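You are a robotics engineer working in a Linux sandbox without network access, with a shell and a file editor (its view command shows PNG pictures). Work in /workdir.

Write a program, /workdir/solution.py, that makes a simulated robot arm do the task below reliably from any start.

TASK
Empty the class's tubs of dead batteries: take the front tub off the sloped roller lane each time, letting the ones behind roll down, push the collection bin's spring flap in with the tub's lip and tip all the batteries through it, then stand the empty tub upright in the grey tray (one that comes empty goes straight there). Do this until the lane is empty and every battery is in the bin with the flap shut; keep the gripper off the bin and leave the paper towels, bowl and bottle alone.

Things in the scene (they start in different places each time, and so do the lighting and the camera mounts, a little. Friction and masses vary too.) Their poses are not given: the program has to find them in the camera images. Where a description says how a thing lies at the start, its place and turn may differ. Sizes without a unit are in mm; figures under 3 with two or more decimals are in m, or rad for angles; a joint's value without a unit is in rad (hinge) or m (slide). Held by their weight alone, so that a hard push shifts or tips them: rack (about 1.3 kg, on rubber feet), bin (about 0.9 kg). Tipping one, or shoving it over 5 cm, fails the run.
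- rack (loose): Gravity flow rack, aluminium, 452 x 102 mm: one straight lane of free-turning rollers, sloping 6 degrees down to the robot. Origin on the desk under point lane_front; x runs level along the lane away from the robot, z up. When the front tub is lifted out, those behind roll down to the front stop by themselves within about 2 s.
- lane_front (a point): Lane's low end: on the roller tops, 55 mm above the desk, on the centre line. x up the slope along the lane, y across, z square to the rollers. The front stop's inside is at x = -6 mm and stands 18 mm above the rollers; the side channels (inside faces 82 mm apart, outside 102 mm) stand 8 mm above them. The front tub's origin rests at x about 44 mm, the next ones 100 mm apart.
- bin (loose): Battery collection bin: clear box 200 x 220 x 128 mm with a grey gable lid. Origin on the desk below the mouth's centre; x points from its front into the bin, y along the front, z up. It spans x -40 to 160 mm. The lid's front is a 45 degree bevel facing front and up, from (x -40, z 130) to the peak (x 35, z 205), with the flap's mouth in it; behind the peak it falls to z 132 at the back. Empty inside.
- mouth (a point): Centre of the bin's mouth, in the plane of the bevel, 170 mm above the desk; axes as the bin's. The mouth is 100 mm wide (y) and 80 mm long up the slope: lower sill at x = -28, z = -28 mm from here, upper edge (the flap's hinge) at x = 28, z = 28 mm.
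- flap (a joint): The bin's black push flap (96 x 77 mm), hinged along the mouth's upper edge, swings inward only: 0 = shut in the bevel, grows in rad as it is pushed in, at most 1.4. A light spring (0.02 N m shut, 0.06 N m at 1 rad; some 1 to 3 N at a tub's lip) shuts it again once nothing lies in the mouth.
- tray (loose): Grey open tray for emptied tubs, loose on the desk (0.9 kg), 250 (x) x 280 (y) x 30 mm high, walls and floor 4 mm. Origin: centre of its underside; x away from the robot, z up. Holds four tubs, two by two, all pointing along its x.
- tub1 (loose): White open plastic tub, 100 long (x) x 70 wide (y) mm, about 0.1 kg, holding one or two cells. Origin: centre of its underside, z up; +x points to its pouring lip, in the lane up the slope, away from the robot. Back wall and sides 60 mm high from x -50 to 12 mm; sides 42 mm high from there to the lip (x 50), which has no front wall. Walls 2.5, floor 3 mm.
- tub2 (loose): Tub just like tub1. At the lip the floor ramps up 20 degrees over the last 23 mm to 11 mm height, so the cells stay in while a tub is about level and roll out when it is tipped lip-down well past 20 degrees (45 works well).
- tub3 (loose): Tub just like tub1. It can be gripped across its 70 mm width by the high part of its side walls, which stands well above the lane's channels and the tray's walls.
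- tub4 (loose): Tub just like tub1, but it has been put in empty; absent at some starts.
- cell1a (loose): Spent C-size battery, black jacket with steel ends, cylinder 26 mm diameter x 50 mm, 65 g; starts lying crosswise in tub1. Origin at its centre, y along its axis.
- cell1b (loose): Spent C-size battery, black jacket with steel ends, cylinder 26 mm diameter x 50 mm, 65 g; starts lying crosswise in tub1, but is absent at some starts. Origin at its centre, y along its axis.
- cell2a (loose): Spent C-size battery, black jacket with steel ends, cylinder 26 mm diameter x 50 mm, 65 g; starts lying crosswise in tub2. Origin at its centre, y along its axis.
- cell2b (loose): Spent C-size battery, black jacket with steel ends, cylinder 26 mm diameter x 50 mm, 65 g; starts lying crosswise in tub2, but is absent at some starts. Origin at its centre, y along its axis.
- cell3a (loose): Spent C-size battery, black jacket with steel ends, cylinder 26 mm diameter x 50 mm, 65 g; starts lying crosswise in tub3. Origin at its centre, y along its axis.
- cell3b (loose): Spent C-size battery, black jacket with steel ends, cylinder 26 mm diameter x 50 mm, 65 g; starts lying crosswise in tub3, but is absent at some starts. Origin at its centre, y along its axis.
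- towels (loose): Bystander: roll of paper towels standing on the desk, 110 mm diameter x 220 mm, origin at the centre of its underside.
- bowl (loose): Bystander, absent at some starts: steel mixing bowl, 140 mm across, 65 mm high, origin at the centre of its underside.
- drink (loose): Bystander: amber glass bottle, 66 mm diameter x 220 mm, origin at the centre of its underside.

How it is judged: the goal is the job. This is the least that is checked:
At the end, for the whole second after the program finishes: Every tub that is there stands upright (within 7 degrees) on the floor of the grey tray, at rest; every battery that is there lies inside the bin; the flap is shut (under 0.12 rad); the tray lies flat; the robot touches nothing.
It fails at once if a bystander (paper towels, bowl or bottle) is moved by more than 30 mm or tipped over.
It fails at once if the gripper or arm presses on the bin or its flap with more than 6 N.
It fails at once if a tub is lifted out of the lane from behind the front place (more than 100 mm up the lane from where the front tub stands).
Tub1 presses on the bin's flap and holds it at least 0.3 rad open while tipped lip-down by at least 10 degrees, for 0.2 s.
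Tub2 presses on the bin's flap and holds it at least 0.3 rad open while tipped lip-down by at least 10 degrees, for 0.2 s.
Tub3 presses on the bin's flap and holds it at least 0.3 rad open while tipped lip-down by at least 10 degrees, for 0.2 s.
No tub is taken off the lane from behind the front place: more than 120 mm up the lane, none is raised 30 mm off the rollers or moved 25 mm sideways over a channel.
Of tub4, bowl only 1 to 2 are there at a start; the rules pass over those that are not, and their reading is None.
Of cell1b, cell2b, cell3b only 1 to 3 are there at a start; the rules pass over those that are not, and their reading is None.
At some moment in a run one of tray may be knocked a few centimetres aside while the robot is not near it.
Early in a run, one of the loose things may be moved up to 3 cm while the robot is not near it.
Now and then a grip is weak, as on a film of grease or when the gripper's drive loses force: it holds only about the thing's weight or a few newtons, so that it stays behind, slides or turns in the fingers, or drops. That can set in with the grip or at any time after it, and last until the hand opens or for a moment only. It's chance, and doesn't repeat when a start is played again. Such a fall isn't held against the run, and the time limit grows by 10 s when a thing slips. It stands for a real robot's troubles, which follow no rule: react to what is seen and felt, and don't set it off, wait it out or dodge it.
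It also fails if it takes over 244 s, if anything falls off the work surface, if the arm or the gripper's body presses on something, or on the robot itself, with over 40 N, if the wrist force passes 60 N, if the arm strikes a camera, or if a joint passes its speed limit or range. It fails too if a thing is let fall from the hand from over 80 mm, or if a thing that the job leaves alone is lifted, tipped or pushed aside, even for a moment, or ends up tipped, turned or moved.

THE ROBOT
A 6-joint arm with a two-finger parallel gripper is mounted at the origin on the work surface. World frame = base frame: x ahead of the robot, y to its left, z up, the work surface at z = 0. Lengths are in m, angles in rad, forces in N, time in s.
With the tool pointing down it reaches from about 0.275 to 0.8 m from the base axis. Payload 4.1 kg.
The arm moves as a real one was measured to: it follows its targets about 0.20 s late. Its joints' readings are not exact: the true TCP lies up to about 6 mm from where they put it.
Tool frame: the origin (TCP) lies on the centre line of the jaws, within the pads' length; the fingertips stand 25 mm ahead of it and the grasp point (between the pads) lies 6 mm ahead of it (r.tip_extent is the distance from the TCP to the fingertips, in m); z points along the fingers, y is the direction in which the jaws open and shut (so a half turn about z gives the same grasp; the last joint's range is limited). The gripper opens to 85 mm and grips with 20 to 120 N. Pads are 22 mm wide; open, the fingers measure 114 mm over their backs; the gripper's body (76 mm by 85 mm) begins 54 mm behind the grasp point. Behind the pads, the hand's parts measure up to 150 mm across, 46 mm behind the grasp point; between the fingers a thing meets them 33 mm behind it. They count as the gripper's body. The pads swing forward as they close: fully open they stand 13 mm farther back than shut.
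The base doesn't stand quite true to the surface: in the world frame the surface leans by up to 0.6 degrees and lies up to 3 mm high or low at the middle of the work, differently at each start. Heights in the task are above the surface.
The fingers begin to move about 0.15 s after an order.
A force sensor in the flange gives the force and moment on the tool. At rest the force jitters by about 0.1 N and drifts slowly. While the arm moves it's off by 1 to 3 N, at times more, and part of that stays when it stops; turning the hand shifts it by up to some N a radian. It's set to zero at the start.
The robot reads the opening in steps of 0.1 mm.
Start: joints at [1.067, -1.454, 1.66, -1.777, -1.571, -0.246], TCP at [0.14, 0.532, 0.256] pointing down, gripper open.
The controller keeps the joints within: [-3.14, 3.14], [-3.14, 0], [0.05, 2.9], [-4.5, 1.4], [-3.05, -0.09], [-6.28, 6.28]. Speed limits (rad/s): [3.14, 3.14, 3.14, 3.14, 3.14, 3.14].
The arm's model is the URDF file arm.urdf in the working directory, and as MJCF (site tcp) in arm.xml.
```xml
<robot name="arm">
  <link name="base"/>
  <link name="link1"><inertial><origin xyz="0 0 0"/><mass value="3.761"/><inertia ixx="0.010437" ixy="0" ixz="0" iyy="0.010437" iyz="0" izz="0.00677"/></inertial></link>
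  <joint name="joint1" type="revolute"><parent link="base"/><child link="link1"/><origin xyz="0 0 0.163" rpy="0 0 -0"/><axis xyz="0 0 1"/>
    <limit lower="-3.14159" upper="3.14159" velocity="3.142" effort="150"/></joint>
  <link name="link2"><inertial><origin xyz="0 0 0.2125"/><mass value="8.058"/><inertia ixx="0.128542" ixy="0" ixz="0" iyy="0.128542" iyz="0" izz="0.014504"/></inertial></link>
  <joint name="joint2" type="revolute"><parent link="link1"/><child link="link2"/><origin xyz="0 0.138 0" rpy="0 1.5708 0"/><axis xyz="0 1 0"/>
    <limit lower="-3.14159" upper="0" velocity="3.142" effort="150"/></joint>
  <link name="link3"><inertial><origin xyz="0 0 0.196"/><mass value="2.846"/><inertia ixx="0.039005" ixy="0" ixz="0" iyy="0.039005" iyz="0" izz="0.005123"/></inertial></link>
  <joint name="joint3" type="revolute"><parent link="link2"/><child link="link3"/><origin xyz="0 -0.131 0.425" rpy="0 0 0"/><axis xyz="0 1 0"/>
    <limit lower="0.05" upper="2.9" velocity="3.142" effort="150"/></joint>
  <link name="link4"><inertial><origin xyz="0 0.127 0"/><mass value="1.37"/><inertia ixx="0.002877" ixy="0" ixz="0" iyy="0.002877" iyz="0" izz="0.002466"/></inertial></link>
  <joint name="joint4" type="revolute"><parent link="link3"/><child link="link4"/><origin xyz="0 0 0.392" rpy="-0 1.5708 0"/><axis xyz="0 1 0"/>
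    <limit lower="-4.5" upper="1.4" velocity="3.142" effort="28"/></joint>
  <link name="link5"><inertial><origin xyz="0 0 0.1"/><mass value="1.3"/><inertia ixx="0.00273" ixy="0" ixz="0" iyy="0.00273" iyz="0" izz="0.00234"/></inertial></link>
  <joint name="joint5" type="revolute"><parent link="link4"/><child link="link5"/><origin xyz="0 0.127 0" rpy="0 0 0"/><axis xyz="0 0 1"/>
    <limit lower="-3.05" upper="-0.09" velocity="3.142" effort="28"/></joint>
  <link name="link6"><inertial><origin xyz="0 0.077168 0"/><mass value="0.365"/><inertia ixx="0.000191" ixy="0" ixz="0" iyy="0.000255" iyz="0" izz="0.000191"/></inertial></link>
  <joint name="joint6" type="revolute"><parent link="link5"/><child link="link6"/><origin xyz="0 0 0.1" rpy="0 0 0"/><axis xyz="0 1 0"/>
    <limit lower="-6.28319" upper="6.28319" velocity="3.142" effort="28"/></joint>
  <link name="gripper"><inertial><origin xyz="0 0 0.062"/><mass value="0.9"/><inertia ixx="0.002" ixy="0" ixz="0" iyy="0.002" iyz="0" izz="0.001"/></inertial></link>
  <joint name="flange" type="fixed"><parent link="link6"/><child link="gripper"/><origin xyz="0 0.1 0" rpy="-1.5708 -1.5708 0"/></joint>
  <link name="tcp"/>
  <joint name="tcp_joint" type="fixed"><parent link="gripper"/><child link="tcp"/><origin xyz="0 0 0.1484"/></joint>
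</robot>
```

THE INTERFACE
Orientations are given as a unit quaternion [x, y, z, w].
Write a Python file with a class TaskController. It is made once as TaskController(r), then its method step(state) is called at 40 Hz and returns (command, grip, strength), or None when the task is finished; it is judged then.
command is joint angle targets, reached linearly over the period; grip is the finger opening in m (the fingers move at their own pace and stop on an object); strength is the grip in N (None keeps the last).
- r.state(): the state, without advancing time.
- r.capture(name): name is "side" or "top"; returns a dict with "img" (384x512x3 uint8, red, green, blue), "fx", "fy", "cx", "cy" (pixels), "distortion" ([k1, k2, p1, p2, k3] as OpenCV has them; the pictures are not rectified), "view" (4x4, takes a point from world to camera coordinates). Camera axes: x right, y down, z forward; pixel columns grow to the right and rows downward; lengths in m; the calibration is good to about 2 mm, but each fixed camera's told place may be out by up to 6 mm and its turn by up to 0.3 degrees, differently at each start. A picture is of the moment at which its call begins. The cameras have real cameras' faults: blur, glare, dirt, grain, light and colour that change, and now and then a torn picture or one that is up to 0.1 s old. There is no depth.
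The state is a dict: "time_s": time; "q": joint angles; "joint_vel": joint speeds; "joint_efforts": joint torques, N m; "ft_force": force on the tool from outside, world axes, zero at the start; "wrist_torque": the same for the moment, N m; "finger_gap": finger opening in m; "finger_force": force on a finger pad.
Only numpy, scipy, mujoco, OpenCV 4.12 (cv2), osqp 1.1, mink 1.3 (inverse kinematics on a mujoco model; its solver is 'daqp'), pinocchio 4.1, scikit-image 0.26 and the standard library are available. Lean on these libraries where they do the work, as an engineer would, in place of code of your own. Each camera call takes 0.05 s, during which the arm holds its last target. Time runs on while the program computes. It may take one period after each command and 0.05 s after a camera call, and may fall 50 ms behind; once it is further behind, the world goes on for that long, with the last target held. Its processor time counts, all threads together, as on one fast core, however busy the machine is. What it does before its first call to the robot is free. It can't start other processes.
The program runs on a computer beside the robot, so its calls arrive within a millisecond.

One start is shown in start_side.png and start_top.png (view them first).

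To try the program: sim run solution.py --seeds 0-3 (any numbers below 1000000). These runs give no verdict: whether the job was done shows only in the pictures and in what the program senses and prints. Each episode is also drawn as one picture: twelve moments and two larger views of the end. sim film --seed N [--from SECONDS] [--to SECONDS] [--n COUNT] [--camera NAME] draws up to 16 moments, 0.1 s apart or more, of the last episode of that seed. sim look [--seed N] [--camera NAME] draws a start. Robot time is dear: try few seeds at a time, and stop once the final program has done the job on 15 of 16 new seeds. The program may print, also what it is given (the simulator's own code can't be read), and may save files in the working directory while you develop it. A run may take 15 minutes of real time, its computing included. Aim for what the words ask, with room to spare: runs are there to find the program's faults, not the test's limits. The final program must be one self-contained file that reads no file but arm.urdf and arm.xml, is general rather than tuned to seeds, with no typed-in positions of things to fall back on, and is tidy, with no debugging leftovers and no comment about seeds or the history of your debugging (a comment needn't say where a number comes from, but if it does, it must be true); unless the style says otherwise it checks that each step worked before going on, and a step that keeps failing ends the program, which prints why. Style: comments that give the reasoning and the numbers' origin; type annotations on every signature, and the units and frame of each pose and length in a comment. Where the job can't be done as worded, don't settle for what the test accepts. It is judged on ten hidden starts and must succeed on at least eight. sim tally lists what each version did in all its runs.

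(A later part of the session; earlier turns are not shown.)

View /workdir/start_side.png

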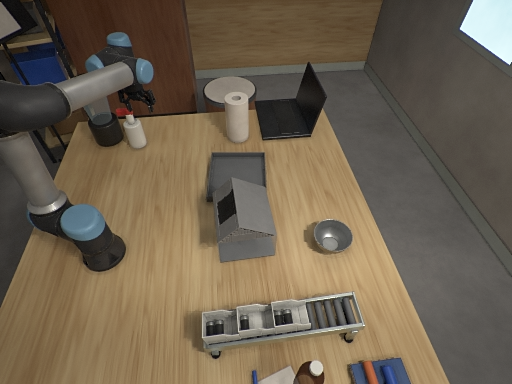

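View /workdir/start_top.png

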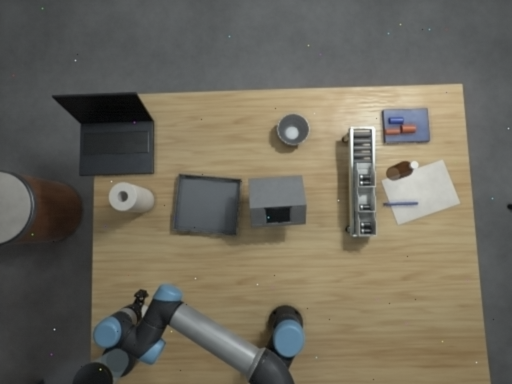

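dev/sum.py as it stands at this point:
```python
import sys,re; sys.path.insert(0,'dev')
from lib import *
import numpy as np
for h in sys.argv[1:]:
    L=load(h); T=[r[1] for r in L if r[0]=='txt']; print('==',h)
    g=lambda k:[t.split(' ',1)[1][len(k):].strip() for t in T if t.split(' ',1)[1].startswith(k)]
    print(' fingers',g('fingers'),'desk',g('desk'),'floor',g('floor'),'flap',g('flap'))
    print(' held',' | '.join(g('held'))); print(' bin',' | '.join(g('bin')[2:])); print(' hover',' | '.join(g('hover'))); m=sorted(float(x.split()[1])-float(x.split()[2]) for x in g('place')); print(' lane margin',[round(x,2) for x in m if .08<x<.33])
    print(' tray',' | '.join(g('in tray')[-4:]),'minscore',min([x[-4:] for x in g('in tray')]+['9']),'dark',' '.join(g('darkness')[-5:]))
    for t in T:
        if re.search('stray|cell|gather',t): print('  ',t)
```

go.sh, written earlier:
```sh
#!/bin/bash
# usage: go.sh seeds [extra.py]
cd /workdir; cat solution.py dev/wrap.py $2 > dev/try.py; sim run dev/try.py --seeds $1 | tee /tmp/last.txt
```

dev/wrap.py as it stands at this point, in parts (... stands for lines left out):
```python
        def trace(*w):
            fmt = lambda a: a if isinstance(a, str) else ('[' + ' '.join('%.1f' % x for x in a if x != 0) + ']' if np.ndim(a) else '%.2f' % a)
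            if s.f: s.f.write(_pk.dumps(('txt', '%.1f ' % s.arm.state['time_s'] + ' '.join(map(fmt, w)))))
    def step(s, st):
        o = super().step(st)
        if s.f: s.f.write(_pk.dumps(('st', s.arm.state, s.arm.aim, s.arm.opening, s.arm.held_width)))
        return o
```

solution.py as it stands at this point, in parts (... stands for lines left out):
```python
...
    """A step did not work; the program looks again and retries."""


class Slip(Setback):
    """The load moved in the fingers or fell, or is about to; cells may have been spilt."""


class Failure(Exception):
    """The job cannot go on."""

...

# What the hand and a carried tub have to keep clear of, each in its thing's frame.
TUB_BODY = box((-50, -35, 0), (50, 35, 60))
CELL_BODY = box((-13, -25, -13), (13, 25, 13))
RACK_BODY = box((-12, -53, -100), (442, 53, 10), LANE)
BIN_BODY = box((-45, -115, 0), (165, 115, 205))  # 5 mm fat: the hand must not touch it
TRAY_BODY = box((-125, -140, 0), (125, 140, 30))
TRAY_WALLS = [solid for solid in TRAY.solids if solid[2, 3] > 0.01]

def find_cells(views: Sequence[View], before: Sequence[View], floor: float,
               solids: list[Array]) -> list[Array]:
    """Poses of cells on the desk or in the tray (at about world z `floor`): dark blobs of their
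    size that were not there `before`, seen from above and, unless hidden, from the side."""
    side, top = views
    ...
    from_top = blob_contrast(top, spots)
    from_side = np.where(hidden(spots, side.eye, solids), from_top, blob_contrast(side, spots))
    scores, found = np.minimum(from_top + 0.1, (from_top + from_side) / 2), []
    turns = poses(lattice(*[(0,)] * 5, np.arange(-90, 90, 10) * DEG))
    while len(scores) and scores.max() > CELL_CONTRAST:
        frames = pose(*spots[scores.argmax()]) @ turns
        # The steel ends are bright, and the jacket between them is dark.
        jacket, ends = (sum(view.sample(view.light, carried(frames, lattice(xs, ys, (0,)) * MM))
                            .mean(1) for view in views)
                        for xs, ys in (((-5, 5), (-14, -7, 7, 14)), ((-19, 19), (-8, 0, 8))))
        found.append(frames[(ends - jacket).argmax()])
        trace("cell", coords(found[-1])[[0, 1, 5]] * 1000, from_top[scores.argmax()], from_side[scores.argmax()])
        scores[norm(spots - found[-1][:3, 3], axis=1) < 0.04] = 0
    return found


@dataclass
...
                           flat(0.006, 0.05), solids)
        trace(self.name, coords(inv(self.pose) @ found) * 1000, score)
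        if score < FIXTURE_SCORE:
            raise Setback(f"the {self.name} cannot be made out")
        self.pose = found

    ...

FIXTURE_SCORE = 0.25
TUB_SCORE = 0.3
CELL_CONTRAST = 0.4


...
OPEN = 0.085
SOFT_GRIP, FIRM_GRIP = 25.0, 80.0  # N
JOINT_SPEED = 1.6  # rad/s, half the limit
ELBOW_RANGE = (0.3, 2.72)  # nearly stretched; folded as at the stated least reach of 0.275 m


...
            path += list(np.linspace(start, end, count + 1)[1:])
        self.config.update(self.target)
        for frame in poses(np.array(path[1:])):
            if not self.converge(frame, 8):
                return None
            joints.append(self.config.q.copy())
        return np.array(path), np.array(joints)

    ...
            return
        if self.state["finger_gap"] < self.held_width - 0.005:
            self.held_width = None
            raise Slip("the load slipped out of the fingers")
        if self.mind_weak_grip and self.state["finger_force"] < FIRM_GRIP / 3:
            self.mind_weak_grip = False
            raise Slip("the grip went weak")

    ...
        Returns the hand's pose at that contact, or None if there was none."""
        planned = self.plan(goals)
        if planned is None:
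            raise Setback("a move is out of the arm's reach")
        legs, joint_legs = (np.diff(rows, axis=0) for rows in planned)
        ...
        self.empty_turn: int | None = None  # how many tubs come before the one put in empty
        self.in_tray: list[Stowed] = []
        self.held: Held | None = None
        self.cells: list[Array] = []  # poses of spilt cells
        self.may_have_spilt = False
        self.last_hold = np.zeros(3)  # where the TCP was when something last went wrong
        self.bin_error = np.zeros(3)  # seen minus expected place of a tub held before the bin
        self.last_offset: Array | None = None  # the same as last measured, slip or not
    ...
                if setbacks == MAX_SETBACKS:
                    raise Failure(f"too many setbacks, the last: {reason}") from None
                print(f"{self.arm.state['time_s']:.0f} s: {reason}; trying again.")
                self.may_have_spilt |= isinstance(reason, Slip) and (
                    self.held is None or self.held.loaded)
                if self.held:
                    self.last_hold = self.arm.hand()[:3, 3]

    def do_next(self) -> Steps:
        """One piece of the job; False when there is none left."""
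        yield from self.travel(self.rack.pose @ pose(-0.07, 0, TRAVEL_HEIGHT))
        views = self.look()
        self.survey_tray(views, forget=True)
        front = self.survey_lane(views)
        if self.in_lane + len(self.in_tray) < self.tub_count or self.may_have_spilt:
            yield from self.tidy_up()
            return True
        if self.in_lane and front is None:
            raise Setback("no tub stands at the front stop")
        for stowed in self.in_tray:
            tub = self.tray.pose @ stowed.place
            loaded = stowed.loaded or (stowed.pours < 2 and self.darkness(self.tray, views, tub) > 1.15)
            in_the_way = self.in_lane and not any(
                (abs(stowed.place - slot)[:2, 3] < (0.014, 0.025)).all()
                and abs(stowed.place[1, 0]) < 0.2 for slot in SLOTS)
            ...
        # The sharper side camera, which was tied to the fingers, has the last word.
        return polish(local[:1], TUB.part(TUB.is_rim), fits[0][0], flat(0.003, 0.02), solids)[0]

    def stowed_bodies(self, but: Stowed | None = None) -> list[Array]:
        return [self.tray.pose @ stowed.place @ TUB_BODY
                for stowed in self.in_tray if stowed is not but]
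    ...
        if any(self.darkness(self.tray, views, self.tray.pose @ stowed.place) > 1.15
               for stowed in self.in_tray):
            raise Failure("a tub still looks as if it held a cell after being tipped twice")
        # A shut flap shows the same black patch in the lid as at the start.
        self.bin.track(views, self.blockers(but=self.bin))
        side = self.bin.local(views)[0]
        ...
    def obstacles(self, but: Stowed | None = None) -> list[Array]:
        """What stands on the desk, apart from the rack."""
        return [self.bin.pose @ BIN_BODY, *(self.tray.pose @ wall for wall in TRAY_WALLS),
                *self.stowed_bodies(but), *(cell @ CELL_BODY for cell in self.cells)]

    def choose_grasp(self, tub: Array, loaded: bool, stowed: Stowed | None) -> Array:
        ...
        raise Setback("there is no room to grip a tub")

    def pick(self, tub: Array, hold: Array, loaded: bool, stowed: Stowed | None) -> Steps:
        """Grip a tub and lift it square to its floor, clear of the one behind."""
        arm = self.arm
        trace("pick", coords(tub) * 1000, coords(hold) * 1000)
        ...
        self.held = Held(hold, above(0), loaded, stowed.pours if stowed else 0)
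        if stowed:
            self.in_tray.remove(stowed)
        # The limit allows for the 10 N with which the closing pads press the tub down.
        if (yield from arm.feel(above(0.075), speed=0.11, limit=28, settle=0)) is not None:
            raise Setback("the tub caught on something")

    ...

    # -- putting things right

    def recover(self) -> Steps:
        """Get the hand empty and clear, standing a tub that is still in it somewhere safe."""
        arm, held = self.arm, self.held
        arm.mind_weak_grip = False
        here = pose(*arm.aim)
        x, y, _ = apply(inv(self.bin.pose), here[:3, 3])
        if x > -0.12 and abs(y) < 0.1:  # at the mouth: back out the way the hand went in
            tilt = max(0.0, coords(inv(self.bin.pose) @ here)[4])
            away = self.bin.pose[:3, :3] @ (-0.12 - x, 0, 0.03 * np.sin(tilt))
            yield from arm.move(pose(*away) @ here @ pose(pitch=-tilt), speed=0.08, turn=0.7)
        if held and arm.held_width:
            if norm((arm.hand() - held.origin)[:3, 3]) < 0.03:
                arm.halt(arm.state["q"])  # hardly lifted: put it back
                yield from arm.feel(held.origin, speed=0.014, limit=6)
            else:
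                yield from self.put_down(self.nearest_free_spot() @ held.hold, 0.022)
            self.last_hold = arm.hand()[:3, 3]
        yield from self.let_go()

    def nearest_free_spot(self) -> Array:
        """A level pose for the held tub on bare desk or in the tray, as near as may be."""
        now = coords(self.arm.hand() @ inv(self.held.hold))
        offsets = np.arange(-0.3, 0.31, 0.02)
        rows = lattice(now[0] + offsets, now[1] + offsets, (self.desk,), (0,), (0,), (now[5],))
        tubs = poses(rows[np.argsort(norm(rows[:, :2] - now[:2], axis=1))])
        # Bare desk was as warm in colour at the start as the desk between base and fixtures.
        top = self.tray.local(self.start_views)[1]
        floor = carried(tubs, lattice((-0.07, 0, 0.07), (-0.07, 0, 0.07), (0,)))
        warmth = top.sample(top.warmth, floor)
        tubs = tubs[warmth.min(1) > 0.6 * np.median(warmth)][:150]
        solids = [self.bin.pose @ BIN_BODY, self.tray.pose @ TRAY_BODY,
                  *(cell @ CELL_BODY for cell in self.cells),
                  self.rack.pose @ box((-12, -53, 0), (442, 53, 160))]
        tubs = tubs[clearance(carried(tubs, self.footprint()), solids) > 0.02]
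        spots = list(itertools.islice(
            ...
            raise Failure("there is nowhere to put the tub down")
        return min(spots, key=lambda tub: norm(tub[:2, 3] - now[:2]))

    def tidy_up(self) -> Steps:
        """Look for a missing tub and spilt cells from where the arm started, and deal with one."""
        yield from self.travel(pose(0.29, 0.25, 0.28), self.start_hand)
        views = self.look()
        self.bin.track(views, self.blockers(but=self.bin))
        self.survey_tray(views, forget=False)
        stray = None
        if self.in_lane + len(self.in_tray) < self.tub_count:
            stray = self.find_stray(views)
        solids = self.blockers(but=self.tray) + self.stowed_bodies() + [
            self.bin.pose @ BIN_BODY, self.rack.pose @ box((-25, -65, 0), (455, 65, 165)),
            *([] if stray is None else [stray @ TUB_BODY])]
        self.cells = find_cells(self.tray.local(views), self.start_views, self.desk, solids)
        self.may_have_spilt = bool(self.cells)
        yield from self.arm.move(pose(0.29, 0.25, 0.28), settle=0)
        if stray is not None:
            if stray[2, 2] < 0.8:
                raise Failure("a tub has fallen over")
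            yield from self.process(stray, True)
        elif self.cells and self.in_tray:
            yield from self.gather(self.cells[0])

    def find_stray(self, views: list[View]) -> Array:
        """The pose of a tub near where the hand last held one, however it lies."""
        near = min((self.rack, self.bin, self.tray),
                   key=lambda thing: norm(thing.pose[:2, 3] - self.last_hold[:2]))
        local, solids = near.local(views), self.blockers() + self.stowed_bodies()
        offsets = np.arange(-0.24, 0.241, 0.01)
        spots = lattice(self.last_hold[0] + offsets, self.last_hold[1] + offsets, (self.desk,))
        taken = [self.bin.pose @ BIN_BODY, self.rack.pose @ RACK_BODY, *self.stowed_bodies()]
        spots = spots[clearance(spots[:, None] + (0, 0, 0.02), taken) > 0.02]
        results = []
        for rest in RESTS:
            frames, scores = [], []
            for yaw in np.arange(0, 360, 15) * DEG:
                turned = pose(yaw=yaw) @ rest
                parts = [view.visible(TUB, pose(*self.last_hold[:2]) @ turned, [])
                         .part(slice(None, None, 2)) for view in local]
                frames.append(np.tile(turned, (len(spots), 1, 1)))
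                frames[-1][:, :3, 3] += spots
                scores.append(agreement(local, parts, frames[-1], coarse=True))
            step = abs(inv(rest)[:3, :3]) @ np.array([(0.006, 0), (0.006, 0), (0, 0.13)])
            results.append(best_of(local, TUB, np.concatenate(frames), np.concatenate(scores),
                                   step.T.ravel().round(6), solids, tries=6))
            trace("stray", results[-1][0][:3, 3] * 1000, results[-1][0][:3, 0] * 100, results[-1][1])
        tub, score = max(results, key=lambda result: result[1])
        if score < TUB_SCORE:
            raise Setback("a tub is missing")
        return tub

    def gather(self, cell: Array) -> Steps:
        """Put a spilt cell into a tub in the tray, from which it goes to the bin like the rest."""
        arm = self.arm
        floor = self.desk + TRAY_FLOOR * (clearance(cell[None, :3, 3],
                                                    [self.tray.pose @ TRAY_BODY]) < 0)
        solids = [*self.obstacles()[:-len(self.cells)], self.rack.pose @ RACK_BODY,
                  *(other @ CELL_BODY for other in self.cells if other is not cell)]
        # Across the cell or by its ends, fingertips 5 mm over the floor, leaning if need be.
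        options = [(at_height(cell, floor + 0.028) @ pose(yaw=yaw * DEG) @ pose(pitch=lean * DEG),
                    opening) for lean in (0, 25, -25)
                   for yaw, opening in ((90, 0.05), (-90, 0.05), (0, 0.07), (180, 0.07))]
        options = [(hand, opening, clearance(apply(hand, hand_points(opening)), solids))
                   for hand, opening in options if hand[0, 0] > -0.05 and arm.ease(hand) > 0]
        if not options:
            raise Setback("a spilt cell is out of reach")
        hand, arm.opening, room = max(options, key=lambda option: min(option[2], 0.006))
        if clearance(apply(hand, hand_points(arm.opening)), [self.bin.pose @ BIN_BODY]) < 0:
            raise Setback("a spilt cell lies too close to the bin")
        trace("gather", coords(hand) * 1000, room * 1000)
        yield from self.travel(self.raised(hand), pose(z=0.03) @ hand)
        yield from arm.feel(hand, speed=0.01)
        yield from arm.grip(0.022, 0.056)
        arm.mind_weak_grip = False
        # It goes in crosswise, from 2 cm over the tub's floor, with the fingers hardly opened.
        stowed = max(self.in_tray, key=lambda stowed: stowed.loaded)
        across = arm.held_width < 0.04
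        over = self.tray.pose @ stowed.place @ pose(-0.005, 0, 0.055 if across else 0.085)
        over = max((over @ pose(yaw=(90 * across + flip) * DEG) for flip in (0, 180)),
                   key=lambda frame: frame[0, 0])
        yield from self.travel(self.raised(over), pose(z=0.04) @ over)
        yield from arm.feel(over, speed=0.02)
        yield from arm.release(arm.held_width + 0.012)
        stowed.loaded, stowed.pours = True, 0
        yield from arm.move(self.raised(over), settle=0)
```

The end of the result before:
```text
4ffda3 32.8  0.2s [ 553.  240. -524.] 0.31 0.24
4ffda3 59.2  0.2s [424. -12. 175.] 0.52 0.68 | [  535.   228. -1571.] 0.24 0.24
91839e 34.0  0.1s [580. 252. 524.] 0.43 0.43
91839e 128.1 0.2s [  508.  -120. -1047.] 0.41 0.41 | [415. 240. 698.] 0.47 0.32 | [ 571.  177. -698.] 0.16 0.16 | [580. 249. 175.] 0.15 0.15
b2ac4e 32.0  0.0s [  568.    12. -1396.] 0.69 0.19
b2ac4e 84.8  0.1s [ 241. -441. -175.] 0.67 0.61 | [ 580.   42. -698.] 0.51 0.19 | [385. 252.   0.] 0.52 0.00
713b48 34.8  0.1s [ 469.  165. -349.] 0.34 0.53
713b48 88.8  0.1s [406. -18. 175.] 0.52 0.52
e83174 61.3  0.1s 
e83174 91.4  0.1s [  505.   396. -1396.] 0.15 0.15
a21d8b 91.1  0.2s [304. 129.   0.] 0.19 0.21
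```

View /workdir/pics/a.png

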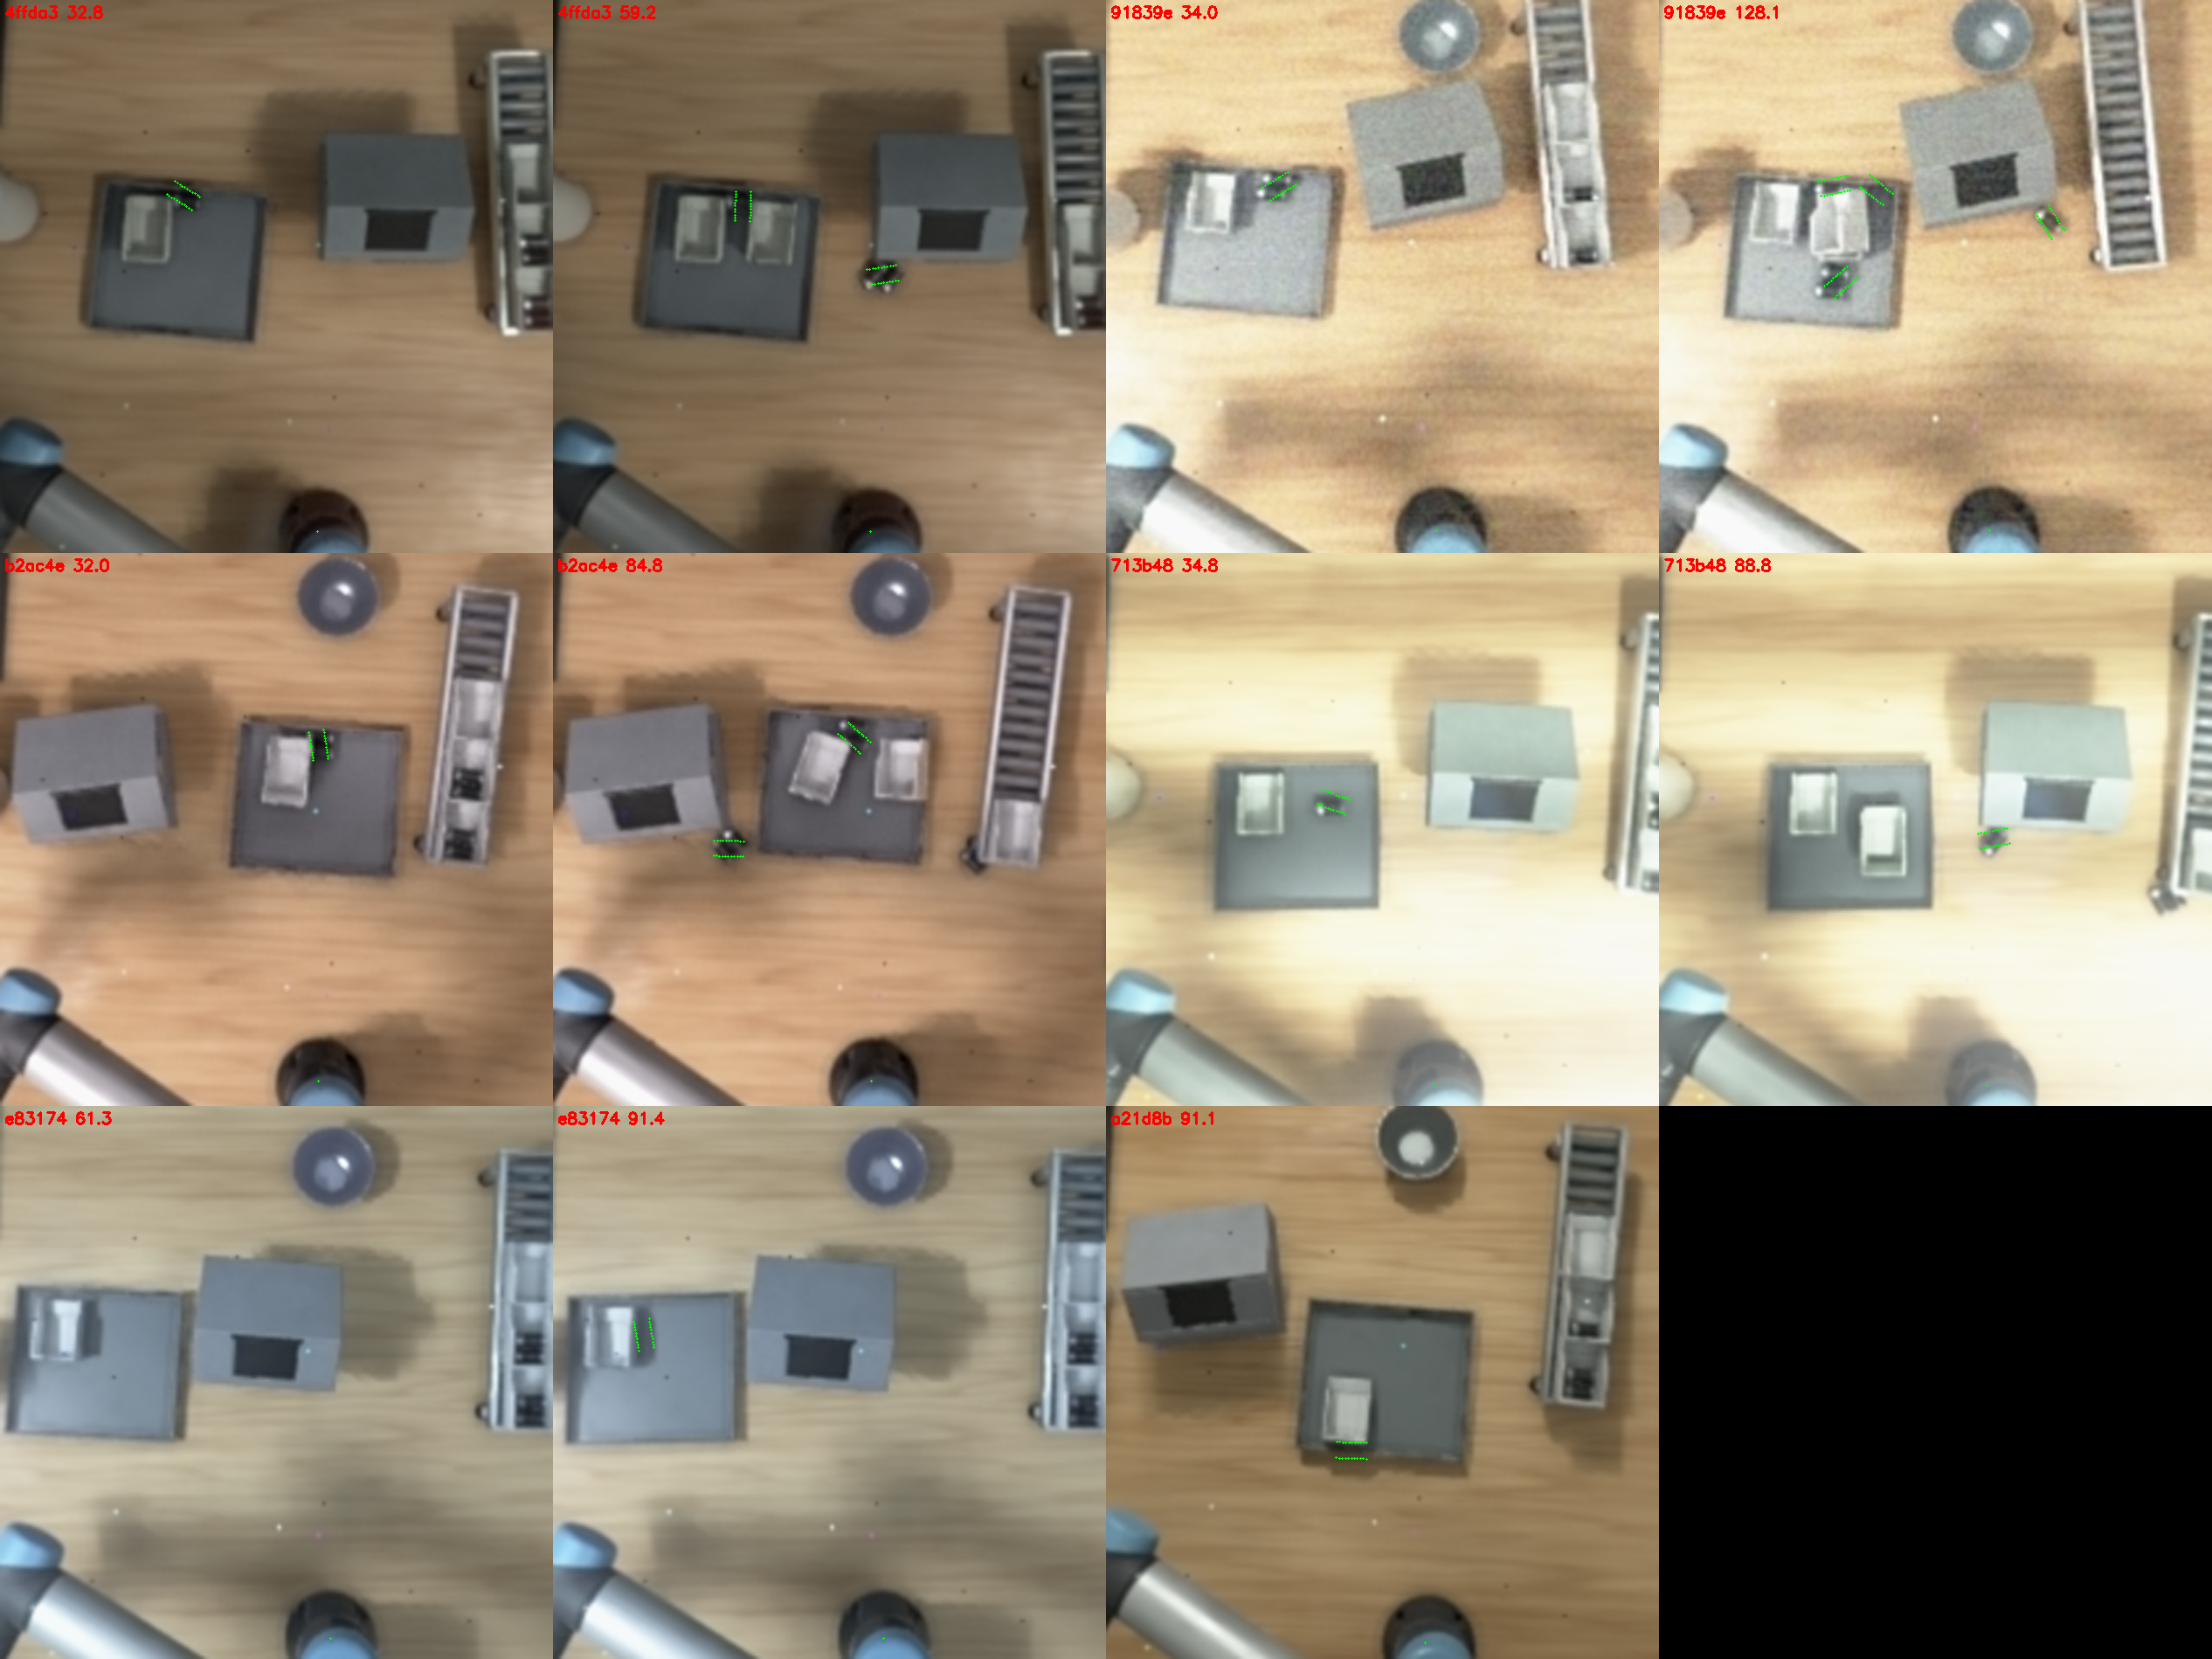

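```bash
cd /workdir; python - <<'E'
s=open('solution.py').read()
def rep(a,b):
    global s
    assert s.count(a)==1,(s.count(a),a); s=s.replace(a,b)
def between(a,b,new):
    global s
    i=s.index(a); j=s.index(b,i) if b else len(s); s=s[:i]+new+s[j:]
between("    turns = poses(lattice(*[(0,)] * 5, np.arange(-90","    return found\n",'''    while len(scores) and scores.max() > CELL_CONTRAST:
        found.append(spots[scores.argmax()])
        trace("cell", found[-1] * 1000, from_top[scores.argmax()], from_side[scores.argmax()])
        scores[norm(spots - found[-1], axis=1) < 0.04] = 0
''')
rep('"""Poses of cells on the desk','"""Centres of cells on the desk')
rep("CELL_CONTRAST = 0.4","CELL_CONTRAST = 0.24")
rep("CELL_BODY = box((-13, -25, -13), (13, 25, 13))","CELL_BODY = box((-22, -22, -13), (22, 22, 13))  # square: the pictures do not show its turn")
rep("RACK_BODY = box((-12, -53, -100), (442, 53, 10), LANE)","RACK_BODY = box((-12, -53, -100), (442, 53, 10), LANE)\nFULL_RACK_BODY = box((-12, -53, -100), (442, 53, 62), LANE)")
rep("self.rack.pose @ box((-12, -53, 0), (442, 53, 160))]","self.rack.pose @ FULL_RACK_BODY]")
s=s.replace("(cell @ CELL_BODY for cell in self.cells)","(pose(*cell) @ CELL_BODY for cell in self.cells)")
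rep('''            if not self.converge(frame, 8):
                return None
''','''            # Folded much past its working range, the wrist meets the shoulder.
            if not self.converge(frame, 8) or self.config.q[2] > ELBOW_RANGE[1] + 0.04:
                return None
''')
rep("ELBOW_RANGE = (0.3, 2.72)","ELBOW_RANGE = (0.3, 2.7)")
rep('''        self.cells: list[Array] = []  # poses of spilt cells
        self.may_have_spilt = False
''','''        self.untidy = False  # a tub or cells may lie about
        self.cells: list[Array] = []  # centres of spilt cells
        self.cells_tried: list[Array] = []  # where the hand has been for one
''')
between("                self.may_have_spilt |=","        for stowed in self.in_tray:\n            tub = self.tray.pose @ stowed.place\n            loaded",'''
    def do_next(self) -> Steps:
        """One piece of the job; False when there is none left."""
        if self.untidy and (yield from self.tidy_up()):
            return True
        yield from self.travel(self.rack.pose @ pose(-0.07, 0, TRAVEL_HEIGHT))
        views = self.look()
        self.survey_tray(views, forget=True)
        front = self.survey_lane(views)
        if self.tub_missing():
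            self.untidy = True
            return True
        if self.in_lane and front is None:
            raise Setback("no tub stands at the front stop")
''')
rep('''    def stowed_bodies''','''    def tub_missing(self) -> bool:
        return self.in_lane + len(self.in_tray) < self.tub_count

    def stowed_bodies''')
rep('''        """Grip a tub and lift it square to its floor, clear of the one behind."""''','''        """Grip a tub and lift it clear of the one behind."""''')
rep('''        # The limit allows for the 10 N with which the closing pads press the tub down.
        if (yield from arm.feel(above(0.075), speed=0.11, limit=28, settle=0)) is not None:''','''        # Straight up, so that a tub that slips falls back into its place. The limit allows for the
        # 10 N with which the closing pads press it down.
        lifted = pose(z=0.075) @ above(0)
        if (yield from arm.feel(lifted, speed=0.11, limit=28, settle=0)) is not None:''')
between("    def recover(self)","    def nearest_free_spot",'''    def recover(self) -> Steps:
        """Get the hand empty and clear, standing a tub that is still in it somewhere safe."""
        arm, held = self.arm, self.held
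        arm.mind_weak_grip = False
        if held:
            self.last_hold = arm.hand()[:3, 3]
        if held and arm.held_width and norm(self.last_hold - held.origin[:3, 3]) < 0.03:
            arm.halt(arm.state["q"])  # hardly lifted: put it back
            yield from arm.feel(held.origin, speed=0.014, limit=6)
        else:
            self.untidy |= held is not None
            yield from self.back_from_mouth()
            if held and arm.held_width:
                yield from self.put_down(self.nearest_free_spot() @ held.hold, 0.022)
                self.last_hold = arm.hand()[:3, 3]
        yield from self.let_go()

    def back_from_mouth(self) -> Steps:
        """If the hand is at the bin's mouth, level it and draw it back the way it went in."""
        here = inv(self.bin.pose) @ pose(*self.arm.aim)  # bin frame
        if self.held and abs(here[1, 3]) < 0.1 and here[0, 3] > -0.12 and here[2, 3] > 0.16:
            route = [self.before_bin(tub) for tub in (*TIPPING[::-1], ENTRY, STAND_OFF)]
            ahead = (inv(self.bin.pose) @ route)[:, 0, 3] > here[0, 3]
            yield from self.arm.move(*np.array(route)[~ahead], speed=0.08, turn=0.7)

''')
between("    def tidy_up(self)",None,'''    def tidy_up(self) -> Steps:
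        """Look for a missing tub and spilt cells from where the arm started, which hides least and
        casts the same shadows as in the first pictures. Deal with one; False if none can be."""
        gate = pose(0.29, 0.25, 0.28)  # between there and the work, above everything
        yield from self.travel(gate, self.start_hand)
        try:
            views = self.look()
            self.bin.track(views, self.blockers(but=self.bin))
            self.survey_tray(views, forget=True)
            self.survey_lane(views)
            stray = self.find_stray(views) if self.tub_missing() else None
        finally:
            yield from self.arm.move(gate, settle=0)
        solids = self.blockers(but=self.tray) + self.stowed_bodies() + [
            self.bin.pose @ BIN_BODY, self.rack.pose @ FULL_RACK_BODY,
            *([] if stray is None else [stray @ TUB_BODY])]
        cells = find_cells(self.tray.local(views), self.start_views, self.desk, solids)
        # What has twice not been there to pick up is given up on; it may well be a shadow.
        self.cells = [cell for cell in cells
                      if sum(norm(cell - tried) < 0.015 for tried in self.cells_tried) < 2]
        self.gave_up_cell = len(self.cells) < len(cells)
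        self.untidy = bool(self.cells)
        if stray is not None:
            if stray[2, 2] < 0.7:
                raise Failure("a tub has fallen over")
            self.untidy = True
            loaded = darkness_inside(self.tray.local(views), stray, []) > 0.9
            yield from self.process(stray, loaded)
            self.untidy = bool(self.cells)
            return True
        if self.cells and self.in_tray:
            self.cells_tried.append(self.cells[0])
            yield from self.gather(self.cells.pop(0))
            return True
        return False

    def find_stray(self, views: list[View]) -> Array:
        """The pose of a tub near where the hand last held one, however it lies."""
        near = min((self.rack, self.bin, self.tray),
                   key=lambda thing: norm(thing.pose[:2, 3] - self.last_hold[:2]))
        local = near.local(views)
        known = self.stowed_bodies() + [self.rack.pose @ lane_place(index) @ TUB_BODY
                                        for index in range(self.in_lane)]
        solids = self.blockers() + self.stowed_bodies()
        taken = [self.bin.pose @ BIN_BODY, self.rack.pose @ RACK_BODY, *known]

        def search(reach: float, heights: Numbers, turns: Array, step: Numbers) -> tuple[Array, float]:
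            offsets = np.arange(-reach, reach + 0.001, 0.01)
            spots = lattice(offsets, offsets, heights) + (*self.last_hold[:2], self.desk)
            spots = spots[clearance(spots[:, None] + (0, 0, 0.03), taken) > 0.015]
            frames = np.repeat(turns[:, None], len(spots), 1)
            frames[..., :3, 3] += spots
            scores = [agreement(local, [view.visible(TUB, group[len(group) // 2], [])
                                        .part(slice(None, None, 2)) for view in local], group, True)
                      for group in frames]
            result = best_of(local, TUB, frames.reshape(-1, 4, 4), np.concatenate(scores), step,
                             solids, tries=6)
            trace("stray", result[0][:3, 3] * 1000, result[0][:3, 0] * 100, result[0][2, 2], result[1])
            return result

        yaws = poses(lattice(*[(0,)] * 5, np.arange(0, 360, 15) * DEG))
        results = []
        for rest in RESTS:
            up = abs(rest[2, :3]).round()  # the tub's axis that is vertical
            results.append(search(0.24, (0,), yaws @ rest, np.r_[0.006 * (1 - up), 0.13 * up]))
        if max(score for _, score in results) < 0.45:  # then it may lean on something
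            tilts = poses(lattice((0,), (0,), (0,), (-0.3, 0, 0.3), np.arange(-2, 3) * 0.2,
                                  np.arange(-2, 3) * 0.2))
            results.append(search(0.08, np.arange(0.01, 0.15, 0.01), tilts,
                                  (0.006, 0.006, 0.006, 0.15, 0.1, 0.1)))
        tub, score = max(results, key=lambda result: result[1])
        if score < TUB_SCORE:
            raise Setback("a tub is missing")
        return tub

    def gather(self, cell: Array) -> Steps:
        """Put a spilt cell into a tub in the tray, from which it goes to the bin like the rest."""
        arm = self.arm
        in_tray = clearance(cell[None], [self.tray.pose @ TRAY_BODY]) < 0
        # Fingertips 5 mm over the floor when shut. The jaws open wider than the cell is long, turn
        # it square as they close, and may lean and stand off to keep clear of a wall.
        centre = pose(*cell[:2], self.desk + TRAY_FLOOR * in_tray + 0.030)
        hands = np.array([centre @ pose(yaw=yaw * DEG) @ pose(-0.01 * np.sign(lean), pitch=-lean * DEG)
                          for lean in (0, 25, -25, 40, -40) for yaw in np.arange(-90, 90, 15)])
        points = carried(hands, hand_points(0.072))
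        room = clearance(points, self.obstacles() + [self.rack.pose @ FULL_RACK_BODY])
        for hand, gap in sorted(zip(hands, room.clip(max=0.008)), key=lambda option: -option[1]):
            if gap > -0.004 and arm.ease(hand) > 0:
                break
        else:
            raise Setback("the hand cannot get at a spilt cell")
        trace("gather", coords(hand) * 1000, gap * 1000)
        arm.opening = 0.072
        yield from self.travel(self.raised(hand), pose(z=0.03) @ hand)
        yield from arm.feel(hand, speed=0.01)
        yield from arm.grip(0.022, 0.058)
        arm.mind_weak_grip = False
        # Held across, it is let go crosswise inside the tub; otherwise the fingers stay above it.
        stowed = max(self.in_tray, key=lambda stowed: stowed.loaded)
        across = arm.held_width < 0.04
        over = self.tray.pose @ stowed.place @ pose(-0.008, 0, 0.055 if across else 0.085)
        over = min((over @ pose(yaw=(90 * across + flip) * DEG) for flip in (0, 180)),
                   key=lambda frame: abs(coords(frame)[5] - arm.aim[5]))
        yield from arm.move(pose(z=0.03) @ hand, speed=0.08, settle=0)
        yield from self.travel(self.raised(over), pose(z=0.04) @ over)
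        yield from arm.feel(over, speed=0.02)
        yield from arm.release(arm.held_width + 0.012)
        stowed.loaded, stowed.pours = True, 0
        yield from arm.move(self.raised(over), settle=0)
''')
rep('''        self.cells_tried: list[Array] = []  # where the hand has been for one
''','''        self.cells_tried: list[Array] = []  # where the hand has been for one
        self.gave_up_cell = False
''')
rep('''        # A shut flap shows''','''        if self.gave_up_cell:
            raise Failure("what looks like a spilt cell could not be picked up")
        # A shut flap shows''')
rep('''class Slip(Setback):
    """The load moved in the fingers or fell, or is about to; cells may have been spilt."""


''','')
s=s.replace("raise Slip(","raise Setback(")
open('solution.py','w').write(s)
E
cat > dev/drop.py <<'E'
    # fault injection: let the first tub go for a moment, some time after it was gripped
    def pick(s, *a):
        s._n = getattr(s, '_n', 0) + 1
        yield from super().pick(*a)
    def step(s, st):
        o = s._step(st)
        if o is None: return o
        if s.held and getattr(s, '_n', 0) == 1 and not hasattr(s, '_t'):
            s._t = st['time_s'] + DELAYS[int(np.round(s.bin.pose[0, 3] * 1e4)) % len(DELAYS)]; print('drop after', round(s._t - st['time_s'], 1))
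        if hasattr(s, '_t') and 0 < st['time_s'] - s._t < 0.4: return o[0], 0.078, o[2]
        return o
DELAYS=[1.0,1.6,2.3,3.5,4.5]
E
sed -i 's/    def step(s, st):\n        o = super//' dev/wrap.py; python - <<'E'
w=open('/workdir/dev/wrap.py').read()
w=w.replace("    def step(s, st):\n        o = super().step(st)","    def step(s, st): return s._step(st)\n    def _step(s, st):\n        o = super().step(st)")
open('/workdir/dev/wrap.py','w').write(w)
E
time dev/go.sh 12-15 dev/drop.py;  python dev/sum.py $(grep -oP 'id \K\w+' /tmp/last.txt)
```

```text
seed 12: ran (99.66 s, 8.63 s of it while the program computed)
  peaks (forces smoothed over 0.04 s; joint_speed as a share of its limit): {'wrist_N': 28.23, 'joint_speed': 0.5}
  printed:
    id 30f201
    drop after 4.5
    21 s: the grip went weak; trying again.
    22 s: the load slipped out of the fingers; trying again.
    36 s: the tub has shifted in the fingers; trying again.
    51 s: the fingers did not get down beside the tub; trying again.
    60 s: the fingers did not get down beside the tub; trying again.
    70 s: the fingers did not get down beside the tub; trying again.
    80 s: the fingers did not get down beside the tub; trying again.
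    89 s: the fingers did not get down beside the tub; trying again.
    Stopped: too many setbacks, the last: the fingers did not get down beside the tub.
seed 13: ran (212.22 s, 9.69 s of it while the program computed)
  peaks (forces smoothed over 0.04 s; joint_speed as a share of its limit): {'wrist_N': 28.79, 'joint_speed': 0.5}
  printed:
    id d2b82e
    drop after 1.0
    19 s: the grip went weak; trying again.
    19 s: the load slipped out of the fingers; trying again.
    34 s: the grip went weak; trying again.
    46 s: the tub has shifted in the fingers; trying again.
    93 s: the tub has shifted in the fingers; trying again.
    112 s: the grip went weak; trying again.
    158 s: the tub has shifted in the fingers; trying again.
    Done: the lane is empty, the tubs stand empty in the tray, the flap is shut.
seed 14: ran (124.94 s, 4.22 s of it while the program computed)
  peaks (forces smoothed over 0.04 s; joint_speed as a share of its limit): {'wrist_N': 22.27, 'joint_speed': 0.51}
  printed:
    id 10ff6b
    drop after 3.5
    21 s: the grip went weak; trying again.
    21 s: the load slipped out of the fingers; trying again.
    103 s: the grip went weak; trying again.
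    Done: the lane is empty, the tubs stand empty in the tray, the flap is shut.
seed 15: ran (33.48 s, 3.21 s of it while the program computed)
  peaks (forces smoothed over 0.04 s; joint_speed as a share of its limit): {'wrist_N': 22.22, 'joint_speed': 0.51}
  printed:
    id 71e498
    drop after 4.5
    23 s: the load slipped out of the fingers; trying again.
    Stopped: a tub has fallen over.
seed 12 drawn, picture: /workdir/pics/film_45_12.png
seed 13 drawn, picture: /workdir/pics/film_45_13.png
seed 14 drawn, picture: /workdir/pics/film_45_14.png
seed 15 drawn, picture: /workdir/pics/film_45_15.png
4 run
== 30f201
 fingers ['[-3.4 7.7 0.0] 0.59'] desk ['-0.00'] floor ['0.85'] flap []
 held [-7.2 0.5 -7.1] -1.43 0.51 0.56 | [1.6 -0.1 -8.8] -4.01 0.51 0.52
 bin [0.0 0.9 5.0] 0.55 | [0.4 -0.0 0.0] 0.53 | [-0.2 -0.0 0.0] 0.54 | [0.1 0.3 -2.5] 0.55 | [-0.2 -0.3 2.5] 0.55 | [0.1 0.3 -2.5] 0.55 | [0.1 -0.3 2.5] 0.55 | [0.1 0.3 -2.5] 0.55 | [0.1 -0.0 0.0] 0.55
 hover 
 lane margin [0.08, 0.08]
 tray  minscore 9 dark 
   25.3 stray [368.4 367.0 -0.0] [100.0 -2.6] 1.00 0.58
   25.3 stray [370.8 335.7 35.0] [-100.0 0.6 0.0] 0.00 0.44
   25.3 stray [367.3 337.4 35.0] [99.9 -4.5 -0.0] 0.00 0.47
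   25.3 stray [316.2 364.5 50.0] [-0.0 0.0 100.0] 0.00 0.28
   25.3 stray [368.3 370.0 60.0] [99.9 -4.5 0.0] -1.00 0.48
   44.6 stray [344.3 370.2 -0.0] [100.0 -1.9] 1.00 0.61
   44.6 stray [345.1 340.5 35.0] [-100.0 1.9 0.0] 0.00 0.47
   44.6 stray [343.3 340.7 35.0] [99.9 -3.2 -0.0] 0.00 0.49
   44.6 stray [420.6 366.7 50.0] [0.0 -0.0 100.0] 0.00 0.26
   44.6 stray [345.0 372.8 60.0] [99.9 -5.2 0.0] -1.00 0.51
   54.4 stray [344.3 370.3 -0.0] [100.0 -1.9] 1.00 0.61
   54.4 stray [345.1 340.5 35.0] [-100.0 2.6 0.0] 0.00 0.47
   54.4 stray [343.3 341.3 35.0] [99.9 -3.2 -0.0] 0.00 0.49
   54.4 stray [420.3 365.6 50.0] [0.0 -0.0 100.0] 0.00 0.27
   54.4 stray [345.3 372.4 60.0] [99.8 -5.8 0.0] -1.00 0.51
   63.9 stray [344.3 370.3 -0.0] [100.0 -1.9] 1.00 0.61
   63.9 stray [345.3 342.0 35.0] [-99.8 5.8 0.0] 0.00 0.46
   63.9 stray [343.0 341.3 35.0] [99.9 -3.9 -0.0] 0.00 0.49
   63.9 stray [421.4 306.1 50.0] [0.0 100.0] 0.00 0.26
   63.9 stray [345.3 372.7 60.0] [99.8 -5.8 0.0] -1.00 0.51
   74.0 stray [344.3 370.2 -0.0] [100.0 -1.9] 1.00 0.61
   74.0 stray [345.1 340.8 35.0] [-99.9 3.2 0.0] 0.00 0.47
   74.0 stray [344.0 341.0 35.0] [99.9 -4.1 0.0] 0.00 0.50
   74.0 stray [420.5 365.9 50.0] [0.0 -0.0 100.0] 0.00 0.27
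   74.0 stray [345.3 372.7 60.0] [99.8 -5.8 0.0] -1.00 0.50
   83.4 stray [344.3 370.5 -0.0] [100.0 -1.9] 1.00 0.61
   83.4 stray [344.9 340.8 35.0] [-99.9 3.2 0.0] 0.00 0.47
   83.4 stray [343.0 341.3 35.0] [99.9 -3.9 -0.0] 0.00 0.49
   83.4 stray [420.5 366.2 50.0] [0.0 -0.0 100.0] 0.00 0.27
   83.4 stray [346.2 375.4 60.0] [-100.0 1.9 0.0] -1.00 0.51
   92.7 stray [344.3 370.4 -0.0] [100.0 -1.9] 1.00 0.62
   92.7 stray [345.3 342.0 35.0] [-99.8 5.8 0.0] 0.00 0.47
   92.7 stray [343.0 341.3 35.0] [99.9 -3.9 -0.0] 0.00 0.49
   92.7 stray [420.8 365.3 50.0] [0.0 -0.0 100.0] 0.00 0.26
   92.7 stray [345.6 372.7 60.0] [99.8 -6.5 0.0] -1.00 0.51

real	12m22.428s
user	0m0.059s
sys	0m0.036s
Traceback (most recent call last):
  File "/workdir/dev/sum.py", line 5, in <module>
    L=load(h); T=[r[1] for r in L if r[0]=='txt']; print('==',h)
  File "/workdir/dev/lib.py", line 4, in load
    with open(f'/workdir/data/run_{h}.pkl','rb') as f:
         ~~~~^^^^^^^^^^^^^^^^^^^^^^^^^^^^^^^^^^^
FileNotFoundError: [Errno 2] No such file or directory: '/workdir/data/run_not.pkl'
```

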